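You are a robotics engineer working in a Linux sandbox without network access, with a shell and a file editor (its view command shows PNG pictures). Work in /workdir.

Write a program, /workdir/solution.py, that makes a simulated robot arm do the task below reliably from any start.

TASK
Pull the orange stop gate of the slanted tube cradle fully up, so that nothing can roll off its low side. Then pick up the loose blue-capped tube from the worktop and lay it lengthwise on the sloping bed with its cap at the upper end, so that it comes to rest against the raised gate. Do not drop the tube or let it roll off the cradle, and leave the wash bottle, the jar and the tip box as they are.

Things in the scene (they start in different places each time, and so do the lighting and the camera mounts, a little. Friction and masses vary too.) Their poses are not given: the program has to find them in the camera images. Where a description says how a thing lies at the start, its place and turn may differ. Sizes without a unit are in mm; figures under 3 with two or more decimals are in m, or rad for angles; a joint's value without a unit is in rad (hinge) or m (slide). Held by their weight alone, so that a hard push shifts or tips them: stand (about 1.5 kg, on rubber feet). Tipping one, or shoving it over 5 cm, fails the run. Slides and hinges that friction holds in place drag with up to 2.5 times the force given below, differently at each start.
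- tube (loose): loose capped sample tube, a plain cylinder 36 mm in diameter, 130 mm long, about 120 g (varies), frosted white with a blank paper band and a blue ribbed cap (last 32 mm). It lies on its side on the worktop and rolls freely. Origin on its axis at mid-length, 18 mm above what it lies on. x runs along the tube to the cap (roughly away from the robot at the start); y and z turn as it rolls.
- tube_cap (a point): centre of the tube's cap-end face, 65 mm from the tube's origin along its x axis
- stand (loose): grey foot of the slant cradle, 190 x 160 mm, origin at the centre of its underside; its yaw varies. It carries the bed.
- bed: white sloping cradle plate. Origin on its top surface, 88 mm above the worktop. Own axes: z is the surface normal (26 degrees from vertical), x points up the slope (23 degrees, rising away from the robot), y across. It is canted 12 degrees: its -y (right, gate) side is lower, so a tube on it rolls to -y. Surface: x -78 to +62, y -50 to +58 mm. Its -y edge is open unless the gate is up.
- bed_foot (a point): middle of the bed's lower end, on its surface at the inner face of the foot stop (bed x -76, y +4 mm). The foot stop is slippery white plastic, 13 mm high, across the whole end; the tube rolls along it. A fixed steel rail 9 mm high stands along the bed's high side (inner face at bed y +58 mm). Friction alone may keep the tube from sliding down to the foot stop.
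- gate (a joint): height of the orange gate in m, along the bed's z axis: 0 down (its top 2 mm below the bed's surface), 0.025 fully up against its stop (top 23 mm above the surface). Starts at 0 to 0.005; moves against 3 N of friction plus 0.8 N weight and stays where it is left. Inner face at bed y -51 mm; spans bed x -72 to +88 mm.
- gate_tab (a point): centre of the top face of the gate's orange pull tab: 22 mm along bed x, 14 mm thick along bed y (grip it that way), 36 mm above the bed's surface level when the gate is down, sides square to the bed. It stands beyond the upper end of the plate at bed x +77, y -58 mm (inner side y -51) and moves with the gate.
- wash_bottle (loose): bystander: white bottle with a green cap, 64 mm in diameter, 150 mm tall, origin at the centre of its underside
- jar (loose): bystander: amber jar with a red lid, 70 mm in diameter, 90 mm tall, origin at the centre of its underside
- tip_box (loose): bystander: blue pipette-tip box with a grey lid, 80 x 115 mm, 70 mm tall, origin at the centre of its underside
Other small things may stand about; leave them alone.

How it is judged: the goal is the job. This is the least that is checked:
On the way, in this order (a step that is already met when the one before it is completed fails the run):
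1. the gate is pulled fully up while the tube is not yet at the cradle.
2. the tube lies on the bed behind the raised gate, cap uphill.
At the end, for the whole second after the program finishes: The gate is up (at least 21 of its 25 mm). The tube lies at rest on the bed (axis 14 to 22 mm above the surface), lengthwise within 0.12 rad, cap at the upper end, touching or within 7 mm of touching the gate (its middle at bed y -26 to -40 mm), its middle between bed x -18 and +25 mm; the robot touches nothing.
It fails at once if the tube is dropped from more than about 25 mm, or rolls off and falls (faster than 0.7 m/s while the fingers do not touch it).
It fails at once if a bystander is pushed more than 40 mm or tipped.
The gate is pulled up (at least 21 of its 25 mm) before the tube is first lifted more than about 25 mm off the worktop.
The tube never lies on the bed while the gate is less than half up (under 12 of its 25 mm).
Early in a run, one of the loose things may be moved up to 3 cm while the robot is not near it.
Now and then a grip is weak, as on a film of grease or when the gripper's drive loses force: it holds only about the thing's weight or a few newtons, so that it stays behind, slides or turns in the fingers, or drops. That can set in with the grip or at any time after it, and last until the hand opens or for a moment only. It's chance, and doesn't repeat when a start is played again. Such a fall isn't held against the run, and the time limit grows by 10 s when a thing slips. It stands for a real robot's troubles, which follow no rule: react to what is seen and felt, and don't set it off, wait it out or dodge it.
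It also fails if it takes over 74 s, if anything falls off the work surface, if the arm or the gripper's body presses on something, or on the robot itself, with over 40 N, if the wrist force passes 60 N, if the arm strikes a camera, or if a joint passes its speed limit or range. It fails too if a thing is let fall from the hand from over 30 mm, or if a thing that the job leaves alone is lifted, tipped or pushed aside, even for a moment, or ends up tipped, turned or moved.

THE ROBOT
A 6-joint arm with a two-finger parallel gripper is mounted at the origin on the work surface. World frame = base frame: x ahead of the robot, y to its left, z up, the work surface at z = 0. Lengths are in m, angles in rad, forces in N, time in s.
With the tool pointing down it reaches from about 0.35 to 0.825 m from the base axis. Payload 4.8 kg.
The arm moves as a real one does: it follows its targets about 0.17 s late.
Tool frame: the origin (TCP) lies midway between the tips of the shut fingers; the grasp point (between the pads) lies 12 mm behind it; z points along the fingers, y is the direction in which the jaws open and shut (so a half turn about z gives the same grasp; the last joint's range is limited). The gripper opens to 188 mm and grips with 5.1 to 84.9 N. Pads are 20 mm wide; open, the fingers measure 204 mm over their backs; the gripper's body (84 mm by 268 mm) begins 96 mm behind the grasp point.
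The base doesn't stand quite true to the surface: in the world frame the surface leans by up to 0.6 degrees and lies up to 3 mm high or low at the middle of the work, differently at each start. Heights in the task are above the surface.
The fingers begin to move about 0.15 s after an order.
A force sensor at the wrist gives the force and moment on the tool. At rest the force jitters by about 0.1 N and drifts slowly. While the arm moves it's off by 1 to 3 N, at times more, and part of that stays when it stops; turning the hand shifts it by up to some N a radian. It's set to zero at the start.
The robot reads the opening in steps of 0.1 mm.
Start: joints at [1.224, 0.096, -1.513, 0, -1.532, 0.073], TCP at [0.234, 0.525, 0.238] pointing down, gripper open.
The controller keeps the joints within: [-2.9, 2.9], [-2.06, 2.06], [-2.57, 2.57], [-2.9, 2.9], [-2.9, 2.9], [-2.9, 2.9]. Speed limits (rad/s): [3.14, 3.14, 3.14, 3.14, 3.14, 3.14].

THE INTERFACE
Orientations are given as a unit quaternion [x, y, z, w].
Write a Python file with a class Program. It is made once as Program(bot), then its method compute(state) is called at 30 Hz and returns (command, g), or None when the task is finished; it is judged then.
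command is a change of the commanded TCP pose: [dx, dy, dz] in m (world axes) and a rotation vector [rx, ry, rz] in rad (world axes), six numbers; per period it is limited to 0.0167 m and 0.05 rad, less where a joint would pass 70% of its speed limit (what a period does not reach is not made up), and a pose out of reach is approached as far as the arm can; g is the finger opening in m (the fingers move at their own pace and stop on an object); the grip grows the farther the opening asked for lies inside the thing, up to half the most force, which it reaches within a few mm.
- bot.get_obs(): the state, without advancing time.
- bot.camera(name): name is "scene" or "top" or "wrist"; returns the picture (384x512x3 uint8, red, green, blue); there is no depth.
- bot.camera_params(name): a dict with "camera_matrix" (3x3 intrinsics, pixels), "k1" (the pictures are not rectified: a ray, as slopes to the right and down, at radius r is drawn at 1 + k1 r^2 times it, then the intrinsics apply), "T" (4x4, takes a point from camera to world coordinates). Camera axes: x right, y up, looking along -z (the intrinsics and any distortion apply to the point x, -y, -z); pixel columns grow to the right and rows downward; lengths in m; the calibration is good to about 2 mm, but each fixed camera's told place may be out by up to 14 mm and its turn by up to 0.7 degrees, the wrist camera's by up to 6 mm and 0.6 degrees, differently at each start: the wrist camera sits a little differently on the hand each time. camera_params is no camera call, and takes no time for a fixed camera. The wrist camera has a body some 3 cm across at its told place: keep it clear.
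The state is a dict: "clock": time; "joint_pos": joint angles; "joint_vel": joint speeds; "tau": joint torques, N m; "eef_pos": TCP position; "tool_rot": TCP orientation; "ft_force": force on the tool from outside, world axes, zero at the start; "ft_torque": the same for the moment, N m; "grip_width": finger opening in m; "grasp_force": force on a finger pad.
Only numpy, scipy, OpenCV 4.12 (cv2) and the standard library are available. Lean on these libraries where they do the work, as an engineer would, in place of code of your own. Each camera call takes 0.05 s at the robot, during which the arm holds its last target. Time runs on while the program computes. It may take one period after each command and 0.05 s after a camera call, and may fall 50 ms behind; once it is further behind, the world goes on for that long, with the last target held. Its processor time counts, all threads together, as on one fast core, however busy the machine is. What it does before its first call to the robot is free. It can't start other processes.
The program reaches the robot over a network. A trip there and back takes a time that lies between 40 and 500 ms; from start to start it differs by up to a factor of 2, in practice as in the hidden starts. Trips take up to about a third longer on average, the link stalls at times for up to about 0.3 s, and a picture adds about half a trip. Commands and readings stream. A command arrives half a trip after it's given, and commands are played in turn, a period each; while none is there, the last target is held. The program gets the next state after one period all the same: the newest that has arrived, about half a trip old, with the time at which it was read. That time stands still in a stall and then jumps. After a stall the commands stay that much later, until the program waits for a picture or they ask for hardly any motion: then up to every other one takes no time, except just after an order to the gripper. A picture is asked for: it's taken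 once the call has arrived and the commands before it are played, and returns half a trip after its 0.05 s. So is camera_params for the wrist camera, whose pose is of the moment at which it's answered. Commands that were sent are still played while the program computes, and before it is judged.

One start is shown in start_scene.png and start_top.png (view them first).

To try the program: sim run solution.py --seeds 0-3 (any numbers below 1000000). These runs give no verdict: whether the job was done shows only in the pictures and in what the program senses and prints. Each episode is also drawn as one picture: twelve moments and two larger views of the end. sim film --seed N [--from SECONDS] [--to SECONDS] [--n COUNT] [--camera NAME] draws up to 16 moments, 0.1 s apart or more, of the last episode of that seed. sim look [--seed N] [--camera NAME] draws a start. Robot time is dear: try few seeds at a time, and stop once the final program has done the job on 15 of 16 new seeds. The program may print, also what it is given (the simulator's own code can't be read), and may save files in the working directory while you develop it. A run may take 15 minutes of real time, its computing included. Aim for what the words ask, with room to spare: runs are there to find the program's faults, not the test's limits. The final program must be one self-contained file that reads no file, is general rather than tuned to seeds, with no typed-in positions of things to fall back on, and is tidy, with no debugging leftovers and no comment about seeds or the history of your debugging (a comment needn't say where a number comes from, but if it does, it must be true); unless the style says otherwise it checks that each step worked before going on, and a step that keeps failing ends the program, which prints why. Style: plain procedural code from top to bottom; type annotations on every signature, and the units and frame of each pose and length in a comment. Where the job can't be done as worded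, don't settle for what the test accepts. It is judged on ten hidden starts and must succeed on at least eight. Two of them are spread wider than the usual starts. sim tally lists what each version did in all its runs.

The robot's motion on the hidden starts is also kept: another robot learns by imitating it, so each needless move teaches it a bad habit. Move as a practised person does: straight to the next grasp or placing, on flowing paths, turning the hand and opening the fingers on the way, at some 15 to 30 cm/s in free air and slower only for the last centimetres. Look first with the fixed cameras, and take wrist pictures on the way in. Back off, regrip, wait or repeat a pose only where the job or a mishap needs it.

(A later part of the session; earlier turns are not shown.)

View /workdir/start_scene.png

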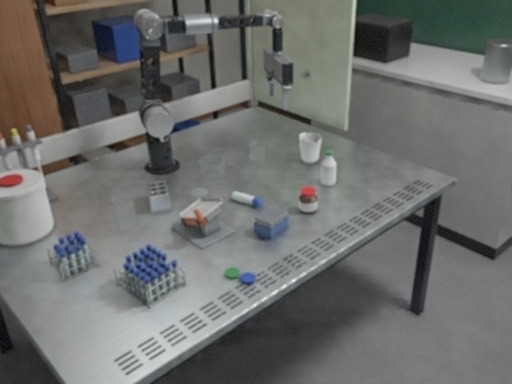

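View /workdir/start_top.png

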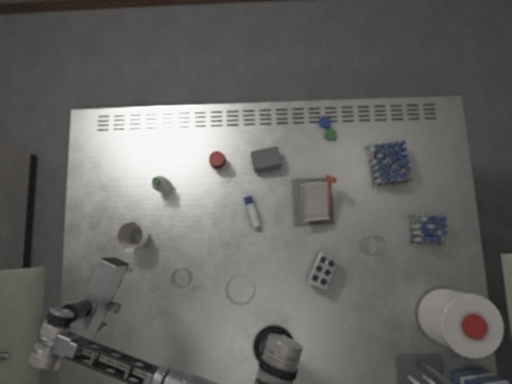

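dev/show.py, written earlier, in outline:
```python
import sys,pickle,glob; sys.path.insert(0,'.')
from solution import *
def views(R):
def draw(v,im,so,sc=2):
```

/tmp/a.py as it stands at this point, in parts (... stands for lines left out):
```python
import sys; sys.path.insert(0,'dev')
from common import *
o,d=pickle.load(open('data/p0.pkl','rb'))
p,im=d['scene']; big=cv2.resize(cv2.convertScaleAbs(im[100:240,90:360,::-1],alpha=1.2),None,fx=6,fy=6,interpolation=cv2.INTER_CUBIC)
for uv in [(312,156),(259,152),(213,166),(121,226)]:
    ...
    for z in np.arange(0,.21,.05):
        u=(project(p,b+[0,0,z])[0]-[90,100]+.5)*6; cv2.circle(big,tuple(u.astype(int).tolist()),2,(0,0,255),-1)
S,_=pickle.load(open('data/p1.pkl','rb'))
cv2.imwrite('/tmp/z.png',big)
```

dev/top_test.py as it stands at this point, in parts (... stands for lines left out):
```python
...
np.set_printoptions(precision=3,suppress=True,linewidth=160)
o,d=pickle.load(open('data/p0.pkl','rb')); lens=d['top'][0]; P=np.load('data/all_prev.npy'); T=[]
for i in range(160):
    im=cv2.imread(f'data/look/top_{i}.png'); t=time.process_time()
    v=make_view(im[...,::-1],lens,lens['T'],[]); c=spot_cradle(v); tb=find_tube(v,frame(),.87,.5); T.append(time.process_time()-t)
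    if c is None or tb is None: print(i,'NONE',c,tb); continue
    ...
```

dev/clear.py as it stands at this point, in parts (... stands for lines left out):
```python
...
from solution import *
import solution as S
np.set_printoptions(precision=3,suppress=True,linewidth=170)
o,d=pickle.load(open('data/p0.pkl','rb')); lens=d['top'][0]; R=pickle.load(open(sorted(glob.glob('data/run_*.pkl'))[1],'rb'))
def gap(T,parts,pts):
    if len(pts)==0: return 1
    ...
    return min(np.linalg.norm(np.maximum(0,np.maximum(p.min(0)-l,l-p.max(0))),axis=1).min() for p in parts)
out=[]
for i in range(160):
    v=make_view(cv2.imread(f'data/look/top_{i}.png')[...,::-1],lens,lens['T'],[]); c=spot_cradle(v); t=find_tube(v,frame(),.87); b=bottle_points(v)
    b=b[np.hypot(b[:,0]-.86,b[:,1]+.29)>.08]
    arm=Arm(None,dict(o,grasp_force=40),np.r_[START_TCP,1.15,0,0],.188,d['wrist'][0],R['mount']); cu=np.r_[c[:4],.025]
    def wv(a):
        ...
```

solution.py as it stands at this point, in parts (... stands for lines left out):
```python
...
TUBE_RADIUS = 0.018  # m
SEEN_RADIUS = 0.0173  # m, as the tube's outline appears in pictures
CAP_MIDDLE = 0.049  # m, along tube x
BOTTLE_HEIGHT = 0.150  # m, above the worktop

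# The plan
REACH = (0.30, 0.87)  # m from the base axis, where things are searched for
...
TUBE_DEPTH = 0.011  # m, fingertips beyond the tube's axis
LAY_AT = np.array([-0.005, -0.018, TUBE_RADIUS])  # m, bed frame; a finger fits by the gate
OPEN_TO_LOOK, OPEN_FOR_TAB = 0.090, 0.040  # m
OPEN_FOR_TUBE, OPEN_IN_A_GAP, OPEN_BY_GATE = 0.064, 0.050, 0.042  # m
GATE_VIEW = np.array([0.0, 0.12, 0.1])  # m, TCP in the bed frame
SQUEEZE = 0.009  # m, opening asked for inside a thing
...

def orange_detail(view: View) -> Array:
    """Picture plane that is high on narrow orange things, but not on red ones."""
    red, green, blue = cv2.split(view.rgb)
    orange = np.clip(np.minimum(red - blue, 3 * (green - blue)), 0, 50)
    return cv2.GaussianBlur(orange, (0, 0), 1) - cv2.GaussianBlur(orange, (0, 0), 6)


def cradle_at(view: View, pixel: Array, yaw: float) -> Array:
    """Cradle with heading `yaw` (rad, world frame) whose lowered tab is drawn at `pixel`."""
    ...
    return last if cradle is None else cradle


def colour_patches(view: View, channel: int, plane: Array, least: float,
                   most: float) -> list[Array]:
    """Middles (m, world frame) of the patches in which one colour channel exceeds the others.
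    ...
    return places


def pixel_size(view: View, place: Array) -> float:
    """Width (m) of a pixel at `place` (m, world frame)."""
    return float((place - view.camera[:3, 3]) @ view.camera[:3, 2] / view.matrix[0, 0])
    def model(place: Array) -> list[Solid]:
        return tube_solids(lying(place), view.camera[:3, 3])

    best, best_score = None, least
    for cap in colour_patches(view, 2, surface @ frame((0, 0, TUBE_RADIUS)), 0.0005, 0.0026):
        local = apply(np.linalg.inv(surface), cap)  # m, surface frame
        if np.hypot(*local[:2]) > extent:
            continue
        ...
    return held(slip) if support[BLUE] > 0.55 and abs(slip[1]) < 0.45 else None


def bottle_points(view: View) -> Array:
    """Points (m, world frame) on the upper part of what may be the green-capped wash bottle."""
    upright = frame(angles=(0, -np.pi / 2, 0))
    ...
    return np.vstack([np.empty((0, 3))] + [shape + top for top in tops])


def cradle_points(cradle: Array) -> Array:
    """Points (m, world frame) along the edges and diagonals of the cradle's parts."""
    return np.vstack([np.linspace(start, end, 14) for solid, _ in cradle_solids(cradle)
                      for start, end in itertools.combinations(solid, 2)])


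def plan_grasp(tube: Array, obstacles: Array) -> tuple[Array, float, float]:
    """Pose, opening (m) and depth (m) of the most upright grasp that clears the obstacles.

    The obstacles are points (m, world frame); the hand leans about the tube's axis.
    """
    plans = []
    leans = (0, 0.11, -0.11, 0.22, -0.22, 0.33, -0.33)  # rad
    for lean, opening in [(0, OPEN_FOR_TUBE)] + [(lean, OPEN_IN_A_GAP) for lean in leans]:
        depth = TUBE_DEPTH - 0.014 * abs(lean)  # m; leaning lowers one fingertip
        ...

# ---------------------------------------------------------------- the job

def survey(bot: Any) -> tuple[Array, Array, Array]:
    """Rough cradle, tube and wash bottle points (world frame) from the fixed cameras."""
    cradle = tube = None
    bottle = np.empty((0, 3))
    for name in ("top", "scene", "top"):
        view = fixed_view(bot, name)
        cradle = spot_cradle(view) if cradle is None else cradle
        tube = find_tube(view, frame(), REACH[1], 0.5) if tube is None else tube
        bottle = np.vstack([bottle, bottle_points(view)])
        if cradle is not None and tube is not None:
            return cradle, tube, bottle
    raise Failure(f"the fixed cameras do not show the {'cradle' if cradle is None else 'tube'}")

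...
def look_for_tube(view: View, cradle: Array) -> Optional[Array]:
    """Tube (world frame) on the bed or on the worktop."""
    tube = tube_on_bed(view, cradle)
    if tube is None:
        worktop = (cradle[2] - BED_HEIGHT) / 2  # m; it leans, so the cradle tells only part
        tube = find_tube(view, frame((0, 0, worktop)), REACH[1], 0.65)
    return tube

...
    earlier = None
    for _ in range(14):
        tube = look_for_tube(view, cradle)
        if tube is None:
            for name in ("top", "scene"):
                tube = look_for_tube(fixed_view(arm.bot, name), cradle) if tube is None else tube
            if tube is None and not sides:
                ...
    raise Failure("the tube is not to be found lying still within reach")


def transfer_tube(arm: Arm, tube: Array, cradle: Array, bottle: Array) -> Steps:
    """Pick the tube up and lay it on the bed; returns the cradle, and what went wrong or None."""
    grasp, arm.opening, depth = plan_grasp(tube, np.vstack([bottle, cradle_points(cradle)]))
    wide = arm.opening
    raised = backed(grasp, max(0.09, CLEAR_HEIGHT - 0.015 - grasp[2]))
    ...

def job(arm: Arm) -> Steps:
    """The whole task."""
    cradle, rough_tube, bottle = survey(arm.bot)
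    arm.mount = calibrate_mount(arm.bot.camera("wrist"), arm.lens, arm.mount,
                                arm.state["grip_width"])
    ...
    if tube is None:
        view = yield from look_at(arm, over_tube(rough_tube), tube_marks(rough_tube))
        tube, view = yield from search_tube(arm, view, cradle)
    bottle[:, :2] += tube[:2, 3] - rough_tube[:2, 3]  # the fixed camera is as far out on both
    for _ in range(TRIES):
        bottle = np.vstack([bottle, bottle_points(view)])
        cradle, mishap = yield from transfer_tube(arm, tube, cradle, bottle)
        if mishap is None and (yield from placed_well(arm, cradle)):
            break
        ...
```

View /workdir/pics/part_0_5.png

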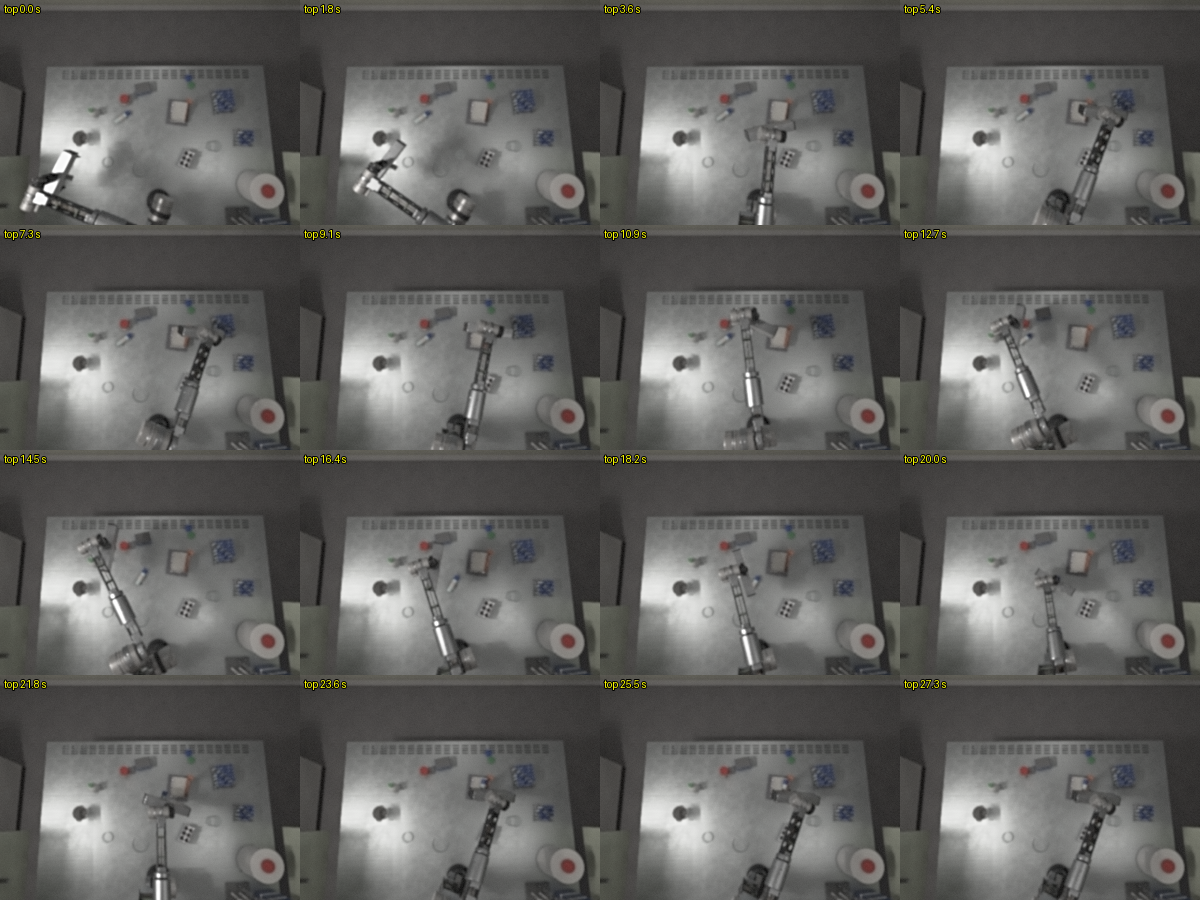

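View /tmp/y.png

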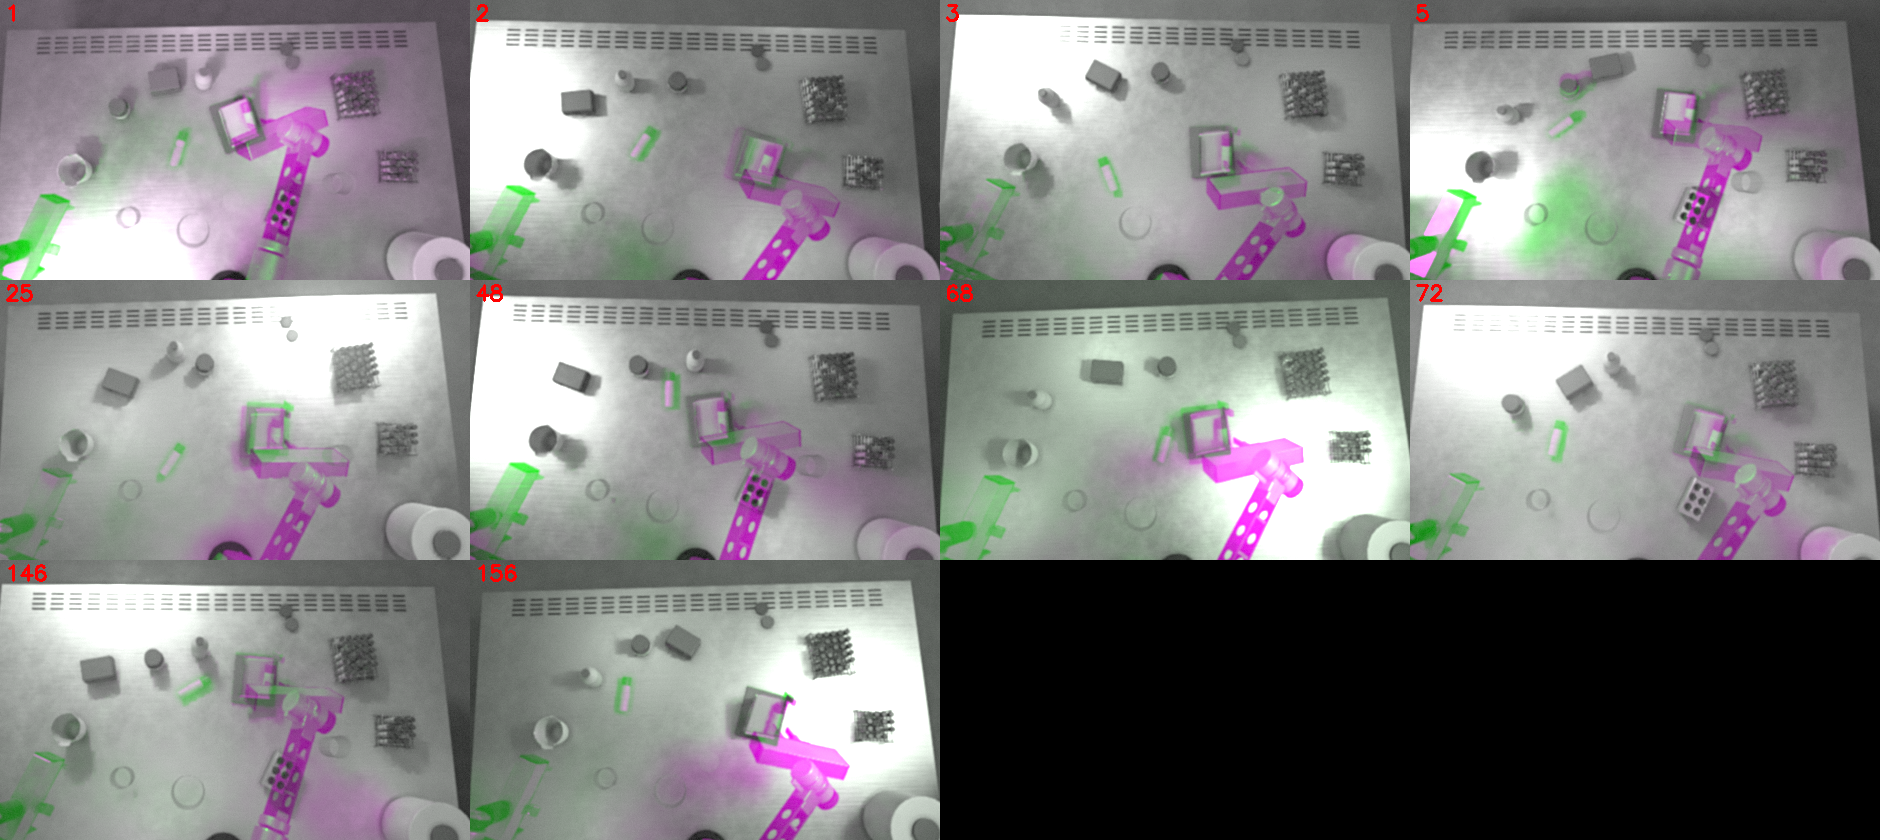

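```bash
cd /workdir; cat > /tmp/a.py <<'E'
import sys,pickle,time; sys.path.insert(0,'.')
from solution import *
np.set_printoptions(precision=3,suppress=True,linewidth=160)
o,d=pickle.load(open('data/p0.pkl','rb')); lens=d['top'][0]; out=[]
for i in range(160):
    im=cv2.imread(f'data/look/top_{i}.png'); v=make_view(im[...,::-1],lens,lens['T'],[]); tb=find_tube(v,frame(),.87,.5)
    g=np.stack(np.meshgrid(np.linspace(-.15,.15,120),np.linspace(.15,-.15,120)),-1)[...,::-1]*[1,-1]
    P=apply(tb,np.c_[g.reshape(-1,2),np.full(14400,.052)]); r=cv2.remap(im,project(v,P).reshape(120,120,2).astype(np.float32),None,cv2.INTER_CUBIC)
    r=cv2.convertScaleAbs(r,alpha=120/np.median(r)); cv2.rectangle(r,(60-20,60-5),(60+20,60+5),(0,255,0),1); cv2.putText(r,str(i),(2,115),0,.35,(0,0,255),1); out.append(r)
cv2.imwrite('/tmp/z.png',cv2.vconcat([cv2.hconcat(out[k:k+16]) for k in range(0,160,16)]))
E
python3 /tmp/a.py
```

View /tmp/z.png

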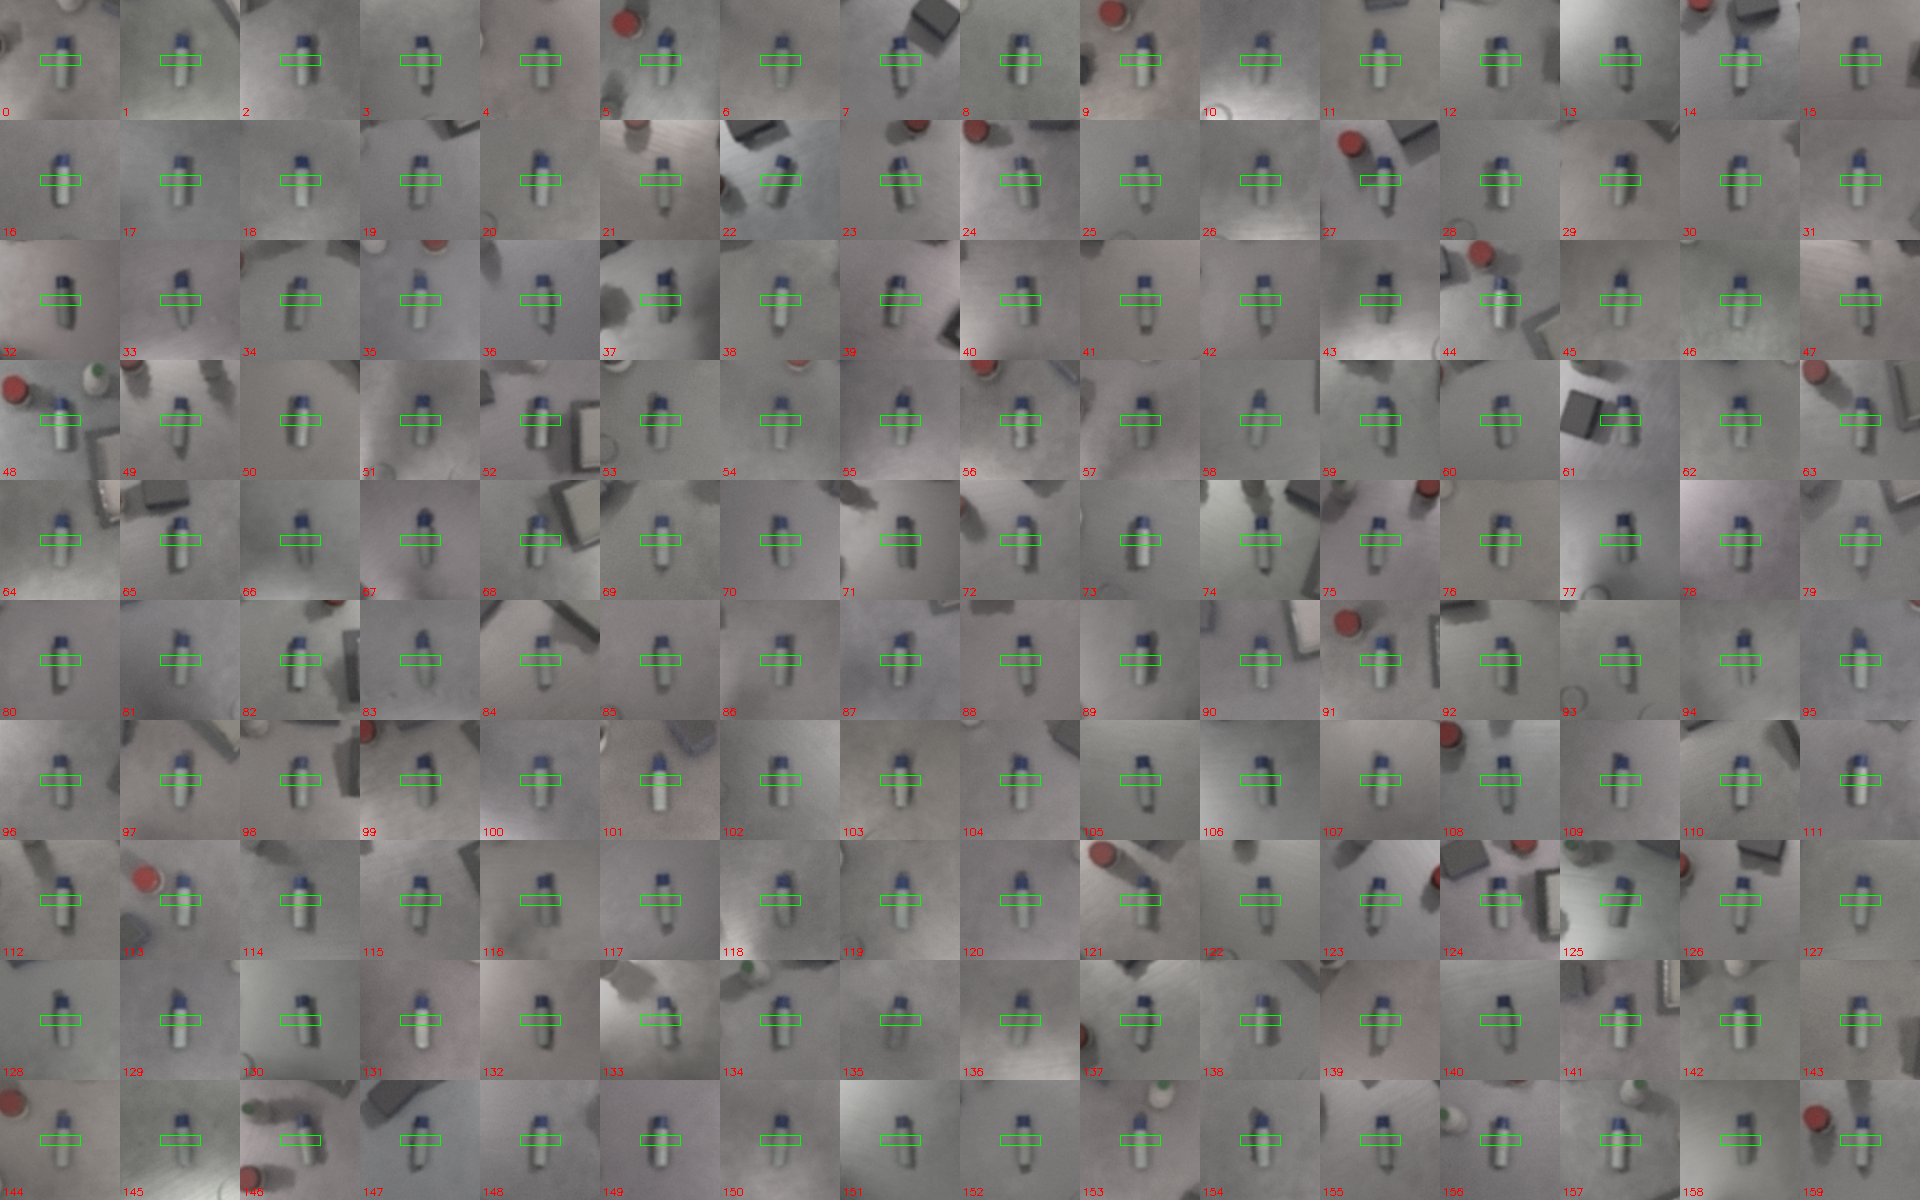

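```bash
cd /workdir; python3 - <<'E'
s=open('solution.py').read()
def rep(a,b,n=1):
    global s
    assert s.count(a)==n,(a,s.count(a))
    s=s.replace(a,b)
def between(a,b,new):
    global s
    s=s[:s.index(a)]+new+s[s.index(b):]
between("def colour_patches","def pixel_size",'''def colour_patches(view: View, excess: Array, plane: Array, areas: tuple) -> list[Array]:
    """Middles (m, world frame) of the patches in which the picture plane `excess` is high.

    The patches lie in the xy plane of the frame `plane`; `areas` bounds their size (m^2).
    """
    share = (excess - 3) / (view.rgb.max(axis=2) + 1)
    places = []
    for level in (0.2, 0.1, 0.04):  # glare washes colours out
        mask = cv2.morphologyEx((share > level).astype(np.uint8), cv2.MORPH_OPEN, np.ones((3, 3)))
        _, _, stats, centres = cv2.connectedComponentsWithStats(mask)
        for pixel, area in zip(centres[1:], stats[1:, cv2.CC_STAT_AREA]):
            place = on_plane(view, pixel, plane)
            if (areas[0] < area * pixel_size(view, place) ** 2 < areas[1] and within_reach(place)
                    and all(np.linalg.norm(place - other) > 0.02 for other in places)):
                places.append(place)
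    return places


''')
rep('''    best, best_score = None, least
    for cap in colour_patches(view, 2, surface @ frame((0, 0, TUBE_RADIUS)), 0.0005, 0.0026):
''','''    red, green, blue = cv2.split(view.rgb)
    best, best_score = None, least
    for cap in colour_patches(view, blue - np.maximum(red, green),
                              surface @ frame((0, 0, TUBE_RADIUS)), (0.0005, 0.0026)):
''')
between("def bottle_points","def cradle_points",'''def find_bystanders(view: View, known: list[Array]) -> list[Array]:
    """Points (m, world frame) on each green-capped bottle or red-lidded jar, seen or `known`."""
    red, green, blue = cv2.split(view.rgb)
    kinds = (  # colour of the top, its area (m^2), and rings as heights (mm) with a radius (m)
        (green - np.maximum(red, blue), (0.0002, 0.003),
         (((150, 135), 0.02), ((120, 100, 75, 50), 0.032))),
        (red - green - 2 * np.abs(green - blue) - 5, (0.002, 0.008), (((90, 65, 40), 0.036),)),
    )
    upright, seen = frame(angles=(0, -np.pi / 2, 0)), []
    for excess, areas, rings in kinds:
        shape = apply(upright, np.vstack([cylinder(heights, radius) for heights, radius in rings]))
        tops = colour_patches(view, excess, frame((0, 0, shape[:, 2].max())), areas)
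        seen += [shape + top * (1, 1, 0) for top in tops]
    return seen + [old for old in known if all(
        np.linalg.norm(old.mean(axis=0) - new.mean(axis=0)) > 0.05 for new in seen)]


''')
rep("BOTTLE_HEIGHT = 0.150  # m, above the worktop\n","")
rep("def plan_grasp(tube: Array, obstacles: Array) -> tuple[Array, float, float]:","def plan_grasp(tube: Array, cradle: Array, bystanders: list[Array]) -> tuple[Array, float, float]:")
rep('''clears the obstacles.

    The obstacles are points (m, world frame); the hand leans about the tube's axis.
    """
''','''clears the other things.

    The hand leans about the axis of the tube (world frame).
    """
    obstacles = np.vstack([cradle_points(cradle)] + [
        points for points in bystanders  # one that overlaps the tube is a false sighting
        if np.linalg.norm(points.mean(axis=0)[:2] - tube[:2, 3]) > 0.045])
''')
rep("(0, 0.11, -0.11, 0.22, -0.22, 0.33, -0.33)","(0, 0.1, -0.1, 0.19, -0.19, 0.27, -0.27, 0.34, -0.34)")
rep("0.064, 0.050, 0.042","0.058, 0.050, 0.042")
rep("def survey(bot: Any) -> tuple[Array, Array, Array]:\n    \"\"\"Rough cradle, tube and wash bottle points (world frame) from the fixed cameras.\"\"\"","def survey(bot: Any) -> tuple[Array, Array, list[Array]]:\n    \"\"\"Rough cradle, tube and bystanders (world frame) from the fixed cameras.\"\"\"")
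rep("    bottle = np.empty((0, 3))\n","    bystanders = []\n")
rep('''        tube = find_tube(view, frame(), REACH[1], 0.5) if tube is None else tube
        bottle = np.vstack([bottle, bottle_points(view)])
''','''        if tube is None:
            tube, bystanders = find_tube(view, frame(), REACH[1], 0.5), find_bystanders(view, [])
''')
rep("return cradle, tube, bottle","return cradle, tube, bystanders")
rep("cradle: Array, bottle: Array) -> Steps","cradle: Array, bystanders: list[Array]) -> Steps")
rep("plan_grasp(tube, np.vstack([bottle, cradle_points(cradle)]))","plan_grasp(tube, cradle, bystanders)")
rep("cradle, rough_tube, bottle =","cradle, rough_tube, bystanders =")
rep("    bottle[:, :2] += tube[:2, 3] - rough_tube[:2, 3]  # the fixed camera is as far out on both\n","    error = (tube[:3, 3] - rough_tube[:3, 3]) * (1, 1, 0)  # m, of the fixed camera near the tube\n    bystanders = [points + error for points in bystanders]\n")
rep("        bottle = np.vstack([bottle, bottle_points(view)])\n","        bystanders = find_bystanders(view, bystanders)\n")
rep("transfer_tube(arm, tube, cradle, bottle)","transfer_tube(arm, tube, cradle, bystanders)")
open('solution.py','w').write(s)
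t=open('dev/clear.py').read()
t=t.replace("b=bottle_points(v)\n    b=b[np.hypot(b[:,0]-.86,b[:,1]+.29)>.08]","bl=[x for x in find_bystanders(v,[]) if np.hypot(*(x.mean(0)[:2]-(.86,-.29)))>.08]; b=np.vstack(bl+[np.empty((0,3))])\n    pl=plan_grasp(t,np.r_[c[:4],.025],bl)\n    if sorted(map(len,bl))!=[72,144] or pl[1]!=OPEN_FOR_TUBE: print(i,[len(x) for x in bl],pl[0][5].round(2),pl[1])").replace("t,cu,b)","t,cu,bl)").replace("find_tube(v,frame(),.87)","find_tube(v,frame(),.87,.5)")
open('dev/clear.py','w').write(t)
E
OMP_NUM_THREADS=1 python3 dev/clear.py; cat > /tmp/a.py <<'E'
import sys,pickle,glob,time; sys.path.insert(0,'.'); sys.path.insert(0,'dev')
from show import *
np.set_printoptions(precision=3,suppress=True,linewidth=220)
for f in sorted(glob.glob('data/run_*.pkl'))[1:]:
    R=pickle.load(open(f,'rb')); V=views(R)
    for k in (0,3): print(k,[(len(x),x.mean(0)[:2]) for x in find_bystanders(V[k],[])])
E
python3 /tmp/a.py
```

```bash
cd /workdir; sed -n '/^# -* moving/,$p' solution.py
```

```text
0 [144, 72, 72] 0.0 0.058
1 [144, 144, 72, 72] 0.0 0.058
2 [144, 144, 72, 72] 0.0 0.058
3 [144, 72, 72] 0.0 0.058
4 [144, 144, 72, 72] 0.0 0.058
5 [144, 72, 72] 0.0 0.058
6 [144, 144, 72, 72] 0.0 0.058
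7 [144, 72, 72] 0.0 0.058
8 [144, 144, 72, 72] 0.0 0.058
9 [144, 144, 72, 72] 0.0 0.058
10 [144, 72, 72] 0.0 0.058
11 [144, 72, 72] 0.0 0.058
12 [144, 144, 72, 72] 0.0 0.058
13 [144, 72, 72] 0.0 0.058
14 [144, 72, 72] 0.0 0.058
15 [144, 72, 72] 0.0 0.058
16 [144, 72, 72] 0.0 0.058
17 [144, 72, 72] 0.0 0.058
18 [144, 72, 72] 0.0 0.058
19 [144, 144, 72, 72] 0.0 0.058
20 [144, 72, 72] 0.0 0.058
21 [144, 144, 72, 72] 0.0 0.058
22 [144, 72, 72] 0.0 0.058
23 [144, 72, 72] 0.0 0.058
24 [144, 72, 72] 0.0 0.058
25 [144, 72, 72] 0.0 0.058
26 [144, 72, 72] 0.0 0.058
27 [144, 72, 72] 0.0 0.058
28 [144, 144, 72, 72] 0.0 0.058
29 [144, 72, 72] 0.0 0.058
30 [144, 72, 72] 0.0 0.058
31 [144, 144, 72, 72] 0.0 0.058
32 [144, 72, 72] 0.0 0.058
33 [144, 72, 72] 0.0 0.058
34 [144, 144, 72, 72] 0.0 0.058
35 [144, 72, 72] 0.0 0.058
36 [144, 144, 72, 72] 0.0 0.058
37 [144, 72, 72] 0.0 0.058
38 [144, 72, 72] 0.0 0.058
39 [144, 144, 72, 72] 0.0 0.058
40 [144, 72, 72] 0.0 0.058
41 [72, 72] 0.0 0.058
42 [144, 72, 72] 0.0 0.058
43 [144, 72, 72] 0.0 0.058
44 [144, 72, 72] -0.1 0.05
45 [144, 72, 72] 0.0 0.058
46 [144, 72, 72] 0.0 0.058
47 [144, 72, 72] 0.0 0.058
48 [144, 72, 72] -0.1 0.05
49 [144, 72, 72] 0.0 0.058
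50 [144, 72, 72] 0.0 0.058
51 [144, 144, 72, 72] 0.0 0.058
52 [144, 144, 72, 72] -0.27 0.05
53 [144, 72, 72] 0.0 0.058
54 [144, 72, 72] 0.0 0.058
55 [144, 72, 72] 0.0 0.058
56 [144, 72, 72] 0.0 0.058
57 [144, 72, 72] 0.0 0.058
58 [144, 144, 72, 72] 0.0 0.058
59 [144, 144, 72, 72] 0.0 0.058
60 [144, 72, 72] 0.0 0.058
61 [144, 144, 72, 72] 0.0 0.058
62 [144, 72, 72] 0.0 0.058
63 [144, 72, 72] 0.0 0.058
64 [144, 72, 72] 0.0 0.058
65 [144, 72, 72] 0.0 0.058
66 [144, 72, 72] 0.0 0.058
67 [144, 144, 72, 72] 0.0 0.058
68 [144, 72, 72] -0.1 0.05
69 [144, 72, 72] 0.0 0.058
70 [144, 72, 72] 0.0 0.058
71 [144, 72, 72] 0.0 0.058
72 [144, 144, 72, 72] 0.0 0.058
73 [144, 72, 72] 0.0 0.058
74 [144, 144, 72, 72] 0.0 0.058
75 [144, 72, 72] 0.0 0.058
76 [144, 72, 72] 0.0 0.058
77 [144, 72, 72] 0.0 0.058
78 [144, 72, 72] 0.0 0.058
79 [144, 72, 72] 0.0 0.058
80 [144, 72, 72] 0.0 0.058
81 [144, 72, 72] 0.0 0.058
82 [144, 72, 72] -0.19 0.05
83 [144, 72, 72] 0.0 0.058
84 [144, 72, 72] 0.0 0.058
85 [144, 144, 72, 72] 0.0 0.058
86 [144, 144, 72, 72] 0.0 0.058
87 [144, 72, 72] 0.0 0.058
88 [144, 72, 72] 0.0 0.058
89 [144, 72, 72] 0.0 0.058
90 [144, 144, 72, 72] 0.0 0.058
91 [144, 72, 72] -0.1 0.05
92 [144, 144, 72, 72] 0.0 0.058
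93 [144, 144, 72, 72] 0.0 0.058
94 [144, 144, 72] 0.0 0.058
95 [144, 72, 72] 0.0 0.058
96 [144, 144, 72, 72] 0.0 0.058
97 [144, 72, 72] 0.0 0.058
98 [144, 72, 72] -0.1 0.05
99 [144, 144, 72, 72] 0.0 0.058
100 [144, 72, 72] 0.0 0.058
101 [144, 72, 72] 0.0 0.058
102 [144, 144, 72, 72] 0.0 0.058
103 [144, 72, 72] 0.0 0.058
104 [144, 72, 72] 0.0 0.058
105 [144, 72, 72] 0.0 0.058
106 [144, 72, 72] 0.0 0.058
107 [144, 72, 72] 0.0 0.058
108 [144, 144, 72, 72] 0.0 0.058
109 [144, 72, 72] 0.0 0.058
110 [144, 72, 72] 0.0 0.058
111 [144, 144, 72, 72] 0.0 0.058
112 [144, 72, 72] 0.0 0.058
113 [144, 72, 72] 0.0 0.058
114 [144, 72, 72] 0.0 0.058
115 [144, 72, 72] 0.0 0.058
116 [144, 72, 72] 0.0 0.058
117 [144, 144, 72, 72] 0.0 0.058
118 [144, 72, 72] 0.0 0.058
119 [144, 72, 72] 0.0 0.058
120 [144, 72, 72] 0.0 0.058
121 [144, 144, 72, 72] 0.0 0.058
122 [144, 72, 72] 0.0 0.058
123 [144, 72, 72] 0.0 0.058
124 [144, 72, 72] -0.27 0.05
125 [144, 72, 72] 0.0 0.058
126 [144, 72, 72] 0.0 0.058
127 [144, 144, 72, 72] 0.0 0.058
128 [144, 72, 72] 0.0 0.058
129 [144, 72, 72] 0.0 0.058
130 [144, 144, 72, 72] 0.0 0.058
131 [144, 72, 72] 0.0 0.058
132 [144, 144, 72, 72] 0.0 0.058
133 [144, 144, 72, 72] 0.0 0.058
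134 [144, 72, 72] 0.0 0.058
135 [144, 144, 72, 72] 0.0 0.058
136 [144, 72, 72] 0.0 0.058
137 [144, 72, 72] 0.0 0.058
138 [144, 72, 72] 0.0 0.058
139 [144, 144, 72, 72] 0.0 0.058
140 [144, 72, 72] 0.0 0.058
141 [144, 72, 72] 0.0 0.058
142 [144, 72, 72] 0.0 0.058
143 [144, 72, 72] 0.0 0.058
144 [144, 144, 72, 72] 0.0 0.058
145 [144, 144, 72, 72] 0.0 0.058
146 [144, 144, 72, 72] 0.34 0.05
147 [144, 72, 72] 0.0 0.058
148 [144, 144, 72, 72] 0.0 0.058
149 [144, 72, 72] 0.0 0.058
150 [144, 72, 72] 0.0 0.058
151 [144, 144, 72, 72] 0.0 0.058
152 [144, 72, 72] 0.0 0.058
153 [144, 144, 72, 72] 0.0 0.058
154 [144, 144, 72, 72] 0.0 0.058
155 [144, 144, 72, 72] 0.0 0.058
156 [144, 72, 72] 0.34 0.05
157 [144, 144, 72, 72] 0.0 0.058
158 [144, 144, 72, 72] 0.0 0.058
159 [144, 72, 72] 0.0 0.058
seed bottle body-cradle hand-cradle v w T rmin viewz viewdist camy umin vmin umax vmax
[  0.      0.014   0.016   0.025   0.28    0.388  12.767   0.405   0.185   0.026   0.07   35.019 -31.269 381.572 178.638]
[ 79.5     0.096   0.062   0.037   0.28    0.637  14.367   0.439   0.245   0.213   0.187  70.631  80.501 484.046 236.578]
[159.      0.252   0.064   0.04    0.28    0.878  16.2     0.497   0.305   0.354   0.381 226.721 185.166 511.577 312.693]
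[ 48.      0.014 156.      0.016 113.      0.016  27.      0.018]
[48.     0.016 52.     0.017 63.     0.017 68.     0.021]
[44.     0.025 48.     0.03  68.     0.033 94.     0.034]
[145.      0.07   83.      0.08   44.      0.082  77.      0.089]
0 [(144, array([ 0.802, -0.241])), (144, array([0.766, 0.226])), (72, array([0.632, 0.428])), (72, array([ 0.072, -0.728]))]
3 []
0 [(144, array([ 0.806, -0.255])), (144, array([0.639, 0.383])), (72, array([0.756, 0.2  ])), (72, array([ 0.078, -0.752]))]
3 [(72, array([0.75 , 0.215]))]
0 [(144, array([ 0.783, -0.216])), (144, array([0.756, 0.095])), (72, array([0.653, 0.406])), (72, array([ 0.067, -0.706]))]
3 []
0 [(144, array([ 0.81 , -0.238])), (144, array([0.766, 0.256])), (72, array([0.765, 0.061])), (72, array([ 0.084, -0.729]))]
3 []
0 [(144, array([ 0.806, -0.251])), (144, array([0.752, 0.006])), (72, array([0.728, 0.21 ])), (72, array([ 0.077, -0.74 ]))]
3 [(144, array([0.743, 0.021])), (72, array([0.719, 0.219]))]
0 [(144, array([ 0.798, -0.251])), (144, array([0.662, 0.439])), (72, array([0.767, 0.032])), (72, array([ 0.07 , -0.745]))]
3 []
0 [(144, array([ 0.788, -0.238])), (144, array([0.626, 0.451])), (72, array([0.717, 0.232])), (72, array([ 0.067, -0.721]))]
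3 [(72, array([0.718, 0.231]))]
0 [(144, array([ 0.784, -0.236])), (144, array([0.755, 0.176])), (72, array([0.708, 0.071])), (72, array([ 0.066, -0.735]))]
3 []
0 [(144, array([ 0.823, -0.233])), (144, array([0.655, 0.486])), (72, array([ 0.098, -0.723])), (72, array([0.761, 0.021]))]
3 []
0 [(144, array([ 0.814, -0.244])), (144, array([0.78 , 0.103])), (72, array([0.619, 0.456])), (72, array([ 0.081, -0.738]))]
3 []
0 [(144, array([ 0.802, -0.228])), (144, array([0.736, 0.093])), (72, array([ 0.077, -0.736])), (72, array([0.689, 0.257]))]
3 [(144, array([0.727, 0.081])), (144, array([0.478, 0.165])), (144, array([ 0.45 , -0.126]))]
```

```text
# ---------------------------------------------------------------- moving

def step_to(arm: Arm, pose: Array) -> Command:
    """Command that takes the commanded pose to `pose`."""
    turn = Rotation.from_euler("ZYX", pose[3:]) * Rotation.from_euler("ZYX", arm.pose[3:]).inv()
    change = np.r_[pose[:3] - arm.pose[:3], turn.as_rotvec()]
    arm.pose = pose
    return change.tolist(), float(arm.opening)


def timed_path(poses: list[Array], first_speed: float, last_speed: float) -> Array:
    """One pose per period on a smooth curve from the first pose to the last, drawn by the rest.

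    The speeds (m/s) are the limits at its ends, and ease off with the distance from them.
    """
    degree = min(2, len(poses) - 1)
    knots = np.r_[[0] * degree, np.linspace(0, 1, len(poses) - degree + 1), [1] * degree]
    curve = BSpline(knots, np.array(poses), degree)(np.linspace(0, 1, 200))
    moves = np.diff(curve, axis=0) * np.repeat([1, SPEED / TURN_RATE], 3)  # turns count as m
    lengths = np.maximum(*np.linalg.norm(moves.reshape(-1, 2, 3), axis=2).T) + 1e-9
    wrist = curve[:, :3] + WRIST_BACK * Rotation.from_euler("ZYX", curve[:, 3:]).apply((0, 0, 1))
    swing = np.abs(np.diff(np.arctan2(wrist[:, 1], wrist[:, 0]) - curve[:, 3]))  # rad, last joint
    lengths = np.maximum(lengths, swing * SPEED / SWING_RATE)
    gone = np.r_[0, np.cumsum(lengths)]
    bend = np.linalg.norm(np.diff(moves / lengths[:, None], axis=0), axis=1) / lengths[1:]  # 1/m
    limit = np.r_[0, np.minimum(SPEED, np.sqrt(ACCELERATION / (bend + 1e-9))), 0]  # m/s
    limit = np.min([limit, first_speed + EASING * gone, last_speed + EASING * (gone[-1] - gone)], 0)
    speed = np.sqrt(np.min(limit ** 2 + 2 * ACCELERATION * np.abs(gone[:, None] - gone), axis=1))
    times = np.r_[0, np.cumsum(2 * lengths / (speed[1:] + speed[:-1]))]
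    ticks = np.arange(-3 * PERIOD, times[-1] + 5 * PERIOD, PERIOD)
    return np.column_stack([np.convolve(np.interp(ticks, times, axis), np.ones(5) / 5, "valid")
                            for axis in curve.T])


def glide(arm: Arm, poses: list[Array], first_speed: float = SPEED, last_speed: float = 0.07,
          stop: Optional[Callable[[], bool]] = None) -> Steps:
    """Move to the last pose by way of the others. Ends early, with False, once `stop` holds."""
    for pose in timed_path([arm.pose, *poses], first_speed, last_speed):
        if stop is not None and stop():
            return False
        yield step_to(arm, pose)
    return True


def hold(arm: Arm, seconds: float, until: Callable[[], bool] = lambda: False) -> Steps:
    """Keep the pose for at most `seconds`; returns whether `until` came true."""
    for _ in range(round(seconds / PERIOD)):
        if until():
            return True
        yield step_to(arm, arm.pose)
    return False


def push_exceeds(arm: Arm, direction: Array, limit: float) -> Callable[[], bool]:
    """Test of whether the force along `direction` (world axes) has grown by `limit` (N)."""
    start = np.array(arm.state["ft_force"])
    return lambda: bool((np.array(arm.state["ft_force"]) - start) @ direction > limit)


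def holds(arm: Arm, thickness: float) -> bool:
    """Whether the fingers are stopped by a thing of `thickness` (m)."""
    return bool(abs(arm.state["grip_width"] - thickness) < SQUEEZE / 2)


def grip(arm: Arm, thickness: float) -> Steps:
    """Close on a thing of `thickness` (m), afresh if the grip is weak; returns whether it holds."""
    def firm() -> bool:
        return arm.state["grasp_force"] > FIRM_GRIP

    for _ in range(TRIES):
        arm.opening = thickness - SQUEEZE
        yield from hold(arm, 2.0, lambda: firm() or arm.state["grip_width"] < thickness + 0.001)
        yield from hold(arm, 0.35, firm)
        if firm() or not holds(arm, thickness):
            return holds(arm, thickness)
        print("The grip is weak.")
        yield from release(arm, thickness + 0.014)
    return False


def release(arm: Arm, opening: float) -> Steps:
    """Order the fingers to `opening` (m) and wait until they have let go."""
    arm.opening = opening
    free = min(opening - 0.003, arm.state["grip_width"] + 0.004)  # m
    if not (yield from hold(arm, 2.5, lambda: arm.state["grip_width"] > free)):
        raise Failure("the fingers do not open")


def wrist_view(arm: Arm) -> Steps:
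    """Wrist picture once the arm has caught up with its target."""
    yield from hold(arm, 0.23)
    picture = arm.bot.camera("wrist")
    arm.state = arm.bot.get_obs()
    tool = tool_frame(arm.state)
    error = pose_of(tool) - arm.pose
    if np.linalg.norm(error[:3]) > 0.005 or np.linalg.norm(error[3:]) > 0.02:  # m, rad
        arm.pose = pose_of(tool)  # a joint's limit has cut a move short
    cover = [(apply(tool, part), UNSEEN)
             for part in (HAND_IN_VIEW, *finger_boxes(arm.state["grip_width"]))]
    return make_view(picture, arm.lens, tool @ arm.mount, cover)


def viewpoint(arm: Arm, goal: Array, points: Array) -> Array:
    """Low, upright pose on the way to the pose `goal` that shows the points (m, world frame)."""
    def drawn_at(in_tool: Array) -> Array:
        local = apply(np.linalg.inv(arm.mount @ POINT_DOWN), in_tool)  # m, camera frame
        return (local / local[..., 2:] @ np.transpose(arm.lens["camera_matrix"]))[..., :2]

    # Candidates: extra height (m), shares of the way and of the turn, step back along tool x (m)
    rise, share, turn, back = np.array(list(itertools.product(
        np.arange(0, 0.13, 0.02), np.arange(0.3, 0.95, 0.05), (0, 0.3, 0.6, 0.9),
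        np.arange(-0.04, 0.11, 0.02)))).T
    poses = arm.pose + share[:, None] * (goal - arm.pose)
    poses[:, 3] = arm.pose[3] + turn * (goal[3] - arm.pose[3])
    poses[:, :2] -= back[:, None] * np.c_[np.cos(poses[:, 3]), np.sin(poses[:, 3])]
    poses[:, :2] *= np.maximum(1, 0.37 / np.hypot(poses[:, :1], poses[:, 1:2]))  # m from the base
    poses[:, 2], poses[:, 4:] = CLEAR_HEIGHT + rise, 0
    axes = Rotation.from_euler("ZYX", poses[:, 3:]).as_matrix() @ POINT_DOWN[:3, :3]
    column, row = drawn_at((points - poses[:, None, :3]) @ axes).T
    fingers = drawn_at(np.vstack(finger_boxes(OPEN_FOR_TUBE)))
    clear = np.max([fingers[:, 0].min() - column, column - fingers[:, 0].max(),
                    fingers[:, 1].min() - row], axis=0)
    margin = np.min([clear, column, 511 - column, row - 8, 295 - row], axis=(0, 1))  # pixels
    detour = rise + np.abs(back) / 2 + 0.1 * (1 - share) + 0.02 * np.abs(turn - share)
    return poses[np.argmin(detour - 0.01 * np.minimum(margin, 0))]


def look_at(arm: Arm, goal: Array, points: Array) -> Steps:
    """Draw back and move towards the pose `goal`; returns a view of the points (m, world frame)."""
    pose = viewpoint(arm, goal, points)
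    way_out = []
    if arm.pose[2] < CLEAR_HEIGHT - 0.01:
        way_out = [backed(arm.pose, 0.02), backed(arm.pose, max(0.05, CLEAR_HEIGHT - arm.pose[2]))]
    yield from glide(arm, [*way_out, pose])
    return (yield from wrist_view(arm))


def fixed_view(bot: Any, name: str) -> View:
    """Picture from a fixed camera."""
    lens = bot.camera_params(name)
    return make_view(bot.camera(name), lens, np.array(lens["T"]), [])


# ---------------------------------------------------------------- the job

def survey(bot: Any) -> tuple[Array, Array, list[Array]]:
    """Rough cradle, tube and bystanders (world frame) from the fixed cameras."""
    cradle = tube = None
    bystanders = []
    for name in ("top", "scene", "top"):
        view = fixed_view(bot, name)
        cradle = spot_cradle(view) if cradle is None else cradle
        if tube is None:
            tube, bystanders = find_tube(view, frame(), REACH[1], 0.5), find_bystanders(view, [])
        if cradle is not None and tube is not None:
            return cradle, tube, bystanders
    raise Failure(f"the fixed cameras do not show the {'cradle' if cradle is None else 'tube'}")


def approach_cradle(arm: Arm, rough: Array) -> Steps:
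    """Bring the hand near the tab; returns the cradle as the wrist camera sees it there."""
    arm.opening = OPEN_TO_LOOK
    for attempt in range(TRIES):
        goal = over_bed(rough, TAB_VIEW + attempt * np.array([-0.02, 0.015, 0.025]))
        middle = (arm.pose + goal) / 2
        middle[:2] *= max(1, 0.45 / np.hypot(*middle[:2]))  # stay 0.45 m from the base axis
        middle[2] = max(arm.pose[2], goal[2])
        yield from glide(arm, [middle, goal])
        cradle = locate_cradle((yield from wrist_view(arm)), rough)
        if cradle is not None:
            return cradle
    raise Failure("the wrist camera does not show the cradle")


def pull_tab(arm: Arm, cradle: Array) -> Steps:
    """Grip the tab, pull it to its stop and let go; returns whether that felt right."""
    normal = bed_frame(cradle)[:3, 2]
    grasp = over_bed(cradle, TAB_TOP + (0, 0, cradle[4] - TAB_DEPTH))
    arm.opening = OPEN_FOR_TAB
    pulled = yield from glide(arm, [backed(grasp, 0.06), backed(grasp, 0.025), grasp],
                              last_speed=0.04, stop=push_exceeds(arm, normal, BUMP_FORCE))
    at_stop = push_exceeds(arm, -normal, STOP_FORCE)
    pulled = pulled and (yield from grip(arm, TAB_THICKNESS))
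    if pulled:
        top = over_bed(cradle, TAB_TOP + (0, 0, GATE_TRAVEL - TAB_DEPTH) + OVERPULL)
        yield from glide(arm, [top], first_speed=0.04, last_speed=0.015, stop=at_stop)
        yield from hold(arm, 0.07)
        pulled = holds(arm, TAB_THICKNESS)
    yield from release(arm, OPEN_FOR_TUBE)
    return pulled


def inspect_gate(arm: Arm, cradle: Array) -> Steps:
    """Look at the gate from the high side of the bed; returns the cradle and the view."""
    for _ in range(2):
        view = yield from look_at(arm, over_bed(cradle, GATE_VIEW), gate_marks(cradle))
        tube = tube_on_bed(view, cradle)
        seen = measure_gate(view if tube is None else behind(view, tube_solids(tube, tube[:3, 3])),
                            cradle)
        if seen is not None:
            return seen, view
    raise Failure("the wrist camera does not show the gate")


def raise_gate(arm: Arm, cradle: Array, tube: Array) -> Steps:
    """Pull the gate up; returns the cradle and the view, on the way to the tube, that shows it."""
    for _ in range(TRIES):
        seen = None
        if (yield from pull_tab(arm, cradle)):
            marks = np.vstack([gate_marks(cradle), tube_marks(tube)])
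            view = yield from look_at(arm, over_tube(tube), marks)
            seen = measure_gate(view, cradle)
        if seen is None:
            seen, view = yield from inspect_gate(arm, cradle)
        cradle = seen
        print(f"The gate is {cradle[4] * 1000:.0f} mm up.")
        if cradle[4] > GATE_UP:
            return cradle, view
    raise Failure("the gate does not come up")


def look_for_tube(view: View, cradle: Array) -> Optional[Array]:
    """Tube (world frame) on the bed or on the worktop."""
    tube = tube_on_bed(view, cradle)
    if tube is None:
        worktop = (cradle[2] - BED_HEIGHT) / 2  # m; it leans, so the cradle tells only part
        tube = find_tube(view, frame((0, 0, worktop)), REACH[1], 0.65)
    return tube


def search_tube(arm: Arm, view: View, cradle: Array) -> Steps:
    """Tube (world frame) once it lies still, and the wrist view of it, starting from `view`."""
    # Where to look (m along the cradle's y) if no camera shows it: the arm may be hiding it.
    sides = [0.3, -0.15, 0.1]
    earlier = None
    for _ in range(14):
        tube = look_for_tube(view, cradle)
        if tube is None:
            for name in ("top", "scene"):
                tube = look_for_tube(fixed_view(arm.bot, name), cradle) if tube is None else tube
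            if tube is None and not sides:
                break
            if tube is None:
                tube = frame(cradle[:3] * (1, 1, 0), (cradle[3], 0, 0)) @ frame((0, sides.pop(0), 0))
            earlier, view = None, (yield from look_at(arm, over_tube(tube), tube_marks(tube)))
        elif earlier is not None and np.linalg.norm(tube[:3, 3] - earlier[:3, 3]) < 0.003:
            return tube, view
        else:
            earlier, view = tube, (yield from wrist_view(arm))
    raise Failure("the tube is not to be found lying still within reach")


def transfer_tube(arm: Arm, tube: Array, cradle: Array, bystanders: list[Array]) -> Steps:
    """Pick the tube up and lay it on the bed; returns the cradle, and what went wrong or None."""
    grasp, arm.opening, depth = plan_grasp(tube, cradle, bystanders)
    wide = arm.opening
    raised = backed(grasp, max(0.09, CLEAR_HEIGHT - 0.015 - grasp[2]))
    if not (yield from glide(arm, [raised, backed(grasp, 0.04), grasp], last_speed=0.04,
                             stop=push_exceeds(arm, tube[:3, 2], BUMP_FORCE))):
        return cradle, "The fingers met something on the way to the tube."
    if not (yield from grip(arm, 2 * TUBE_RADIUS)):
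        yield from release(arm, wide)
        return cradle, "The fingers missed the tube."

    above = over_bed(cradle, LAY_AT + (0, 0.012, 0.04))
    over_rail = over_bed(cradle, LAY_AT + (0, 0.09, 0.065))
    raised[3:] += 0.35 * (above[3:] - grasp[3:])
    over_rail[3] += 0.1 * (grasp[3] - above[3])
    way = [backed(grasp, 0.05), raised, over_rail]
    if not (yield from glide(arm, [*way, above], first_speed=0.08,
                             stop=lambda: not holds(arm, 2 * TUBE_RADIUS))):
        return cradle, "The tube slipped out."

    view = yield from wrist_view(arm)
    if not holds(arm, 2 * TUBE_RADIUS):
        return cradle, "The tube slipped out."
    tool = tool_frame(arm.state)
    held = find_held_tube(view, tool, depth)
    if held is None:
        yield from glide(arm, way[::-1])
        arm.opening = 2 * TUBE_RADIUS - 0.001  # lightly, so that the worktop turns the tube flat
        yield from glide(arm, [grasp], first_speed=0.02, last_speed=0.02,
                         stop=push_exceeds(arm, tube[:3, 2], BUMP_FORCE))
        yield from release(arm, wide)
        return cradle, "The tube moved too far in the fingers and was put back."
    cradle = track_cradle(behind(view, tube_solids(tool @ held, tool[:3, 3])), cradle)

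    bed = bed_frame(cradle)
    laid = bed @ frame(LAY_AT) @ np.linalg.inv(held)
    poses = [pose_of(frame(bed[:3, 2] * height) @ laid) for height in (0.034, 0.017, 0.0005)]  # m
    yield from glide(arm, poses, last_speed=0.02, stop=push_exceeds(arm, bed[:3, 2], TOUCH_FORCE))
    yield from release(arm, OPEN_BY_GATE)
    yield from glide(arm, [backed(arm.pose, 0.085)], first_speed=0.03)
    return cradle, None


def placed_well(arm: Arm, cradle: Array) -> Steps:
    """Whether the wrist camera shows the tube lying against the gate as it should."""
    view = yield from wrist_view(arm)
    tube = tube_on_bed(view, cradle)
    if tube is None:
        return False
    return lies_right(tube, track_cradle(behind(view, tube_solids(tube, tube[:3, 3])), cradle))


def recover(arm: Arm, cradle: Array, last: Array) -> Steps:
    """Cradle, tube and wrist view after a mishap with the tube, which was last seen at `last`."""
    if np.linalg.norm(arm.pose[:2] - cradle[:2]) < 0.15:  # m; it may have struck the gate
        cradle, view = yield from inspect_gate(arm, cradle)
        if cradle[4] < GATE_UP:
            cradle, view = yield from raise_gate(arm, cradle, last)
    else:
        below = frame(arm.pose[:3] * (1, 1, 0), (arm.pose[3], 0, 0))
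        view = yield from look_at(arm, over_tube(below), tube_marks(below))
    tube, view = yield from search_tube(arm, view, cradle)
    return cradle, tube, view


def job(arm: Arm) -> Steps:
    """The whole task."""
    cradle, rough_tube, bystanders = survey(arm.bot)
    arm.mount = calibrate_mount(arm.bot.camera("wrist"), arm.lens, arm.mount,
                                arm.state["grip_width"])
    cradle = yield from approach_cradle(arm, cradle)
    cradle, view = yield from raise_gate(arm, cradle, rough_tube)
    tube = look_for_tube(view, cradle)
    if tube is None:
        view = yield from look_at(arm, over_tube(rough_tube), tube_marks(rough_tube))
        tube, view = yield from search_tube(arm, view, cradle)
    error = (tube[:3, 3] - rough_tube[:3, 3]) * (1, 1, 0)  # m, of the fixed camera near the tube
    bystanders = [points + error for points in bystanders]
    for _ in range(TRIES):
        bystanders = find_bystanders(view, bystanders)
        cradle, mishap = yield from transfer_tube(arm, tube, cradle, bystanders)
        if mishap is None and (yield from placed_well(arm, cradle)):
            break
        print(mishap or "The tube does not seem to lie right.")
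        cradle, tube, view = yield from recover(arm, cradle, tube)
        if lies_right(tube, cradle):
            break
    else:
        raise Failure("the tube could not be laid against the gate")
    print("The tube lies against the raised gate.")


class Program:
    """Plays the job, one command per period."""

    def __init__(self, bot: Any) -> None:
        lens = bot.camera_params("wrist")
        state = bot.get_obs()
        tool = tool_frame(state)
        pose = pose_of(tool)
        if np.linalg.norm(pose[:3] - START_TCP) < 0.01:  # the resting arm sags below its target
            pose = np.r_[START_TCP, pose[3], 0, 0]
        self.arm = Arm(bot, state, pose, state["grip_width"], lens,
                       np.linalg.inv(tool) @ np.array(lens["T"]))
        self.steps = job(self.arm)

    def compute(self, state: dict) -> Optional[Command]:
        self.arm.state = state
        try:
            return next(self.steps, None)
        except Failure as failure:
            print(f"Stopped: {failure}.")
            return None
```

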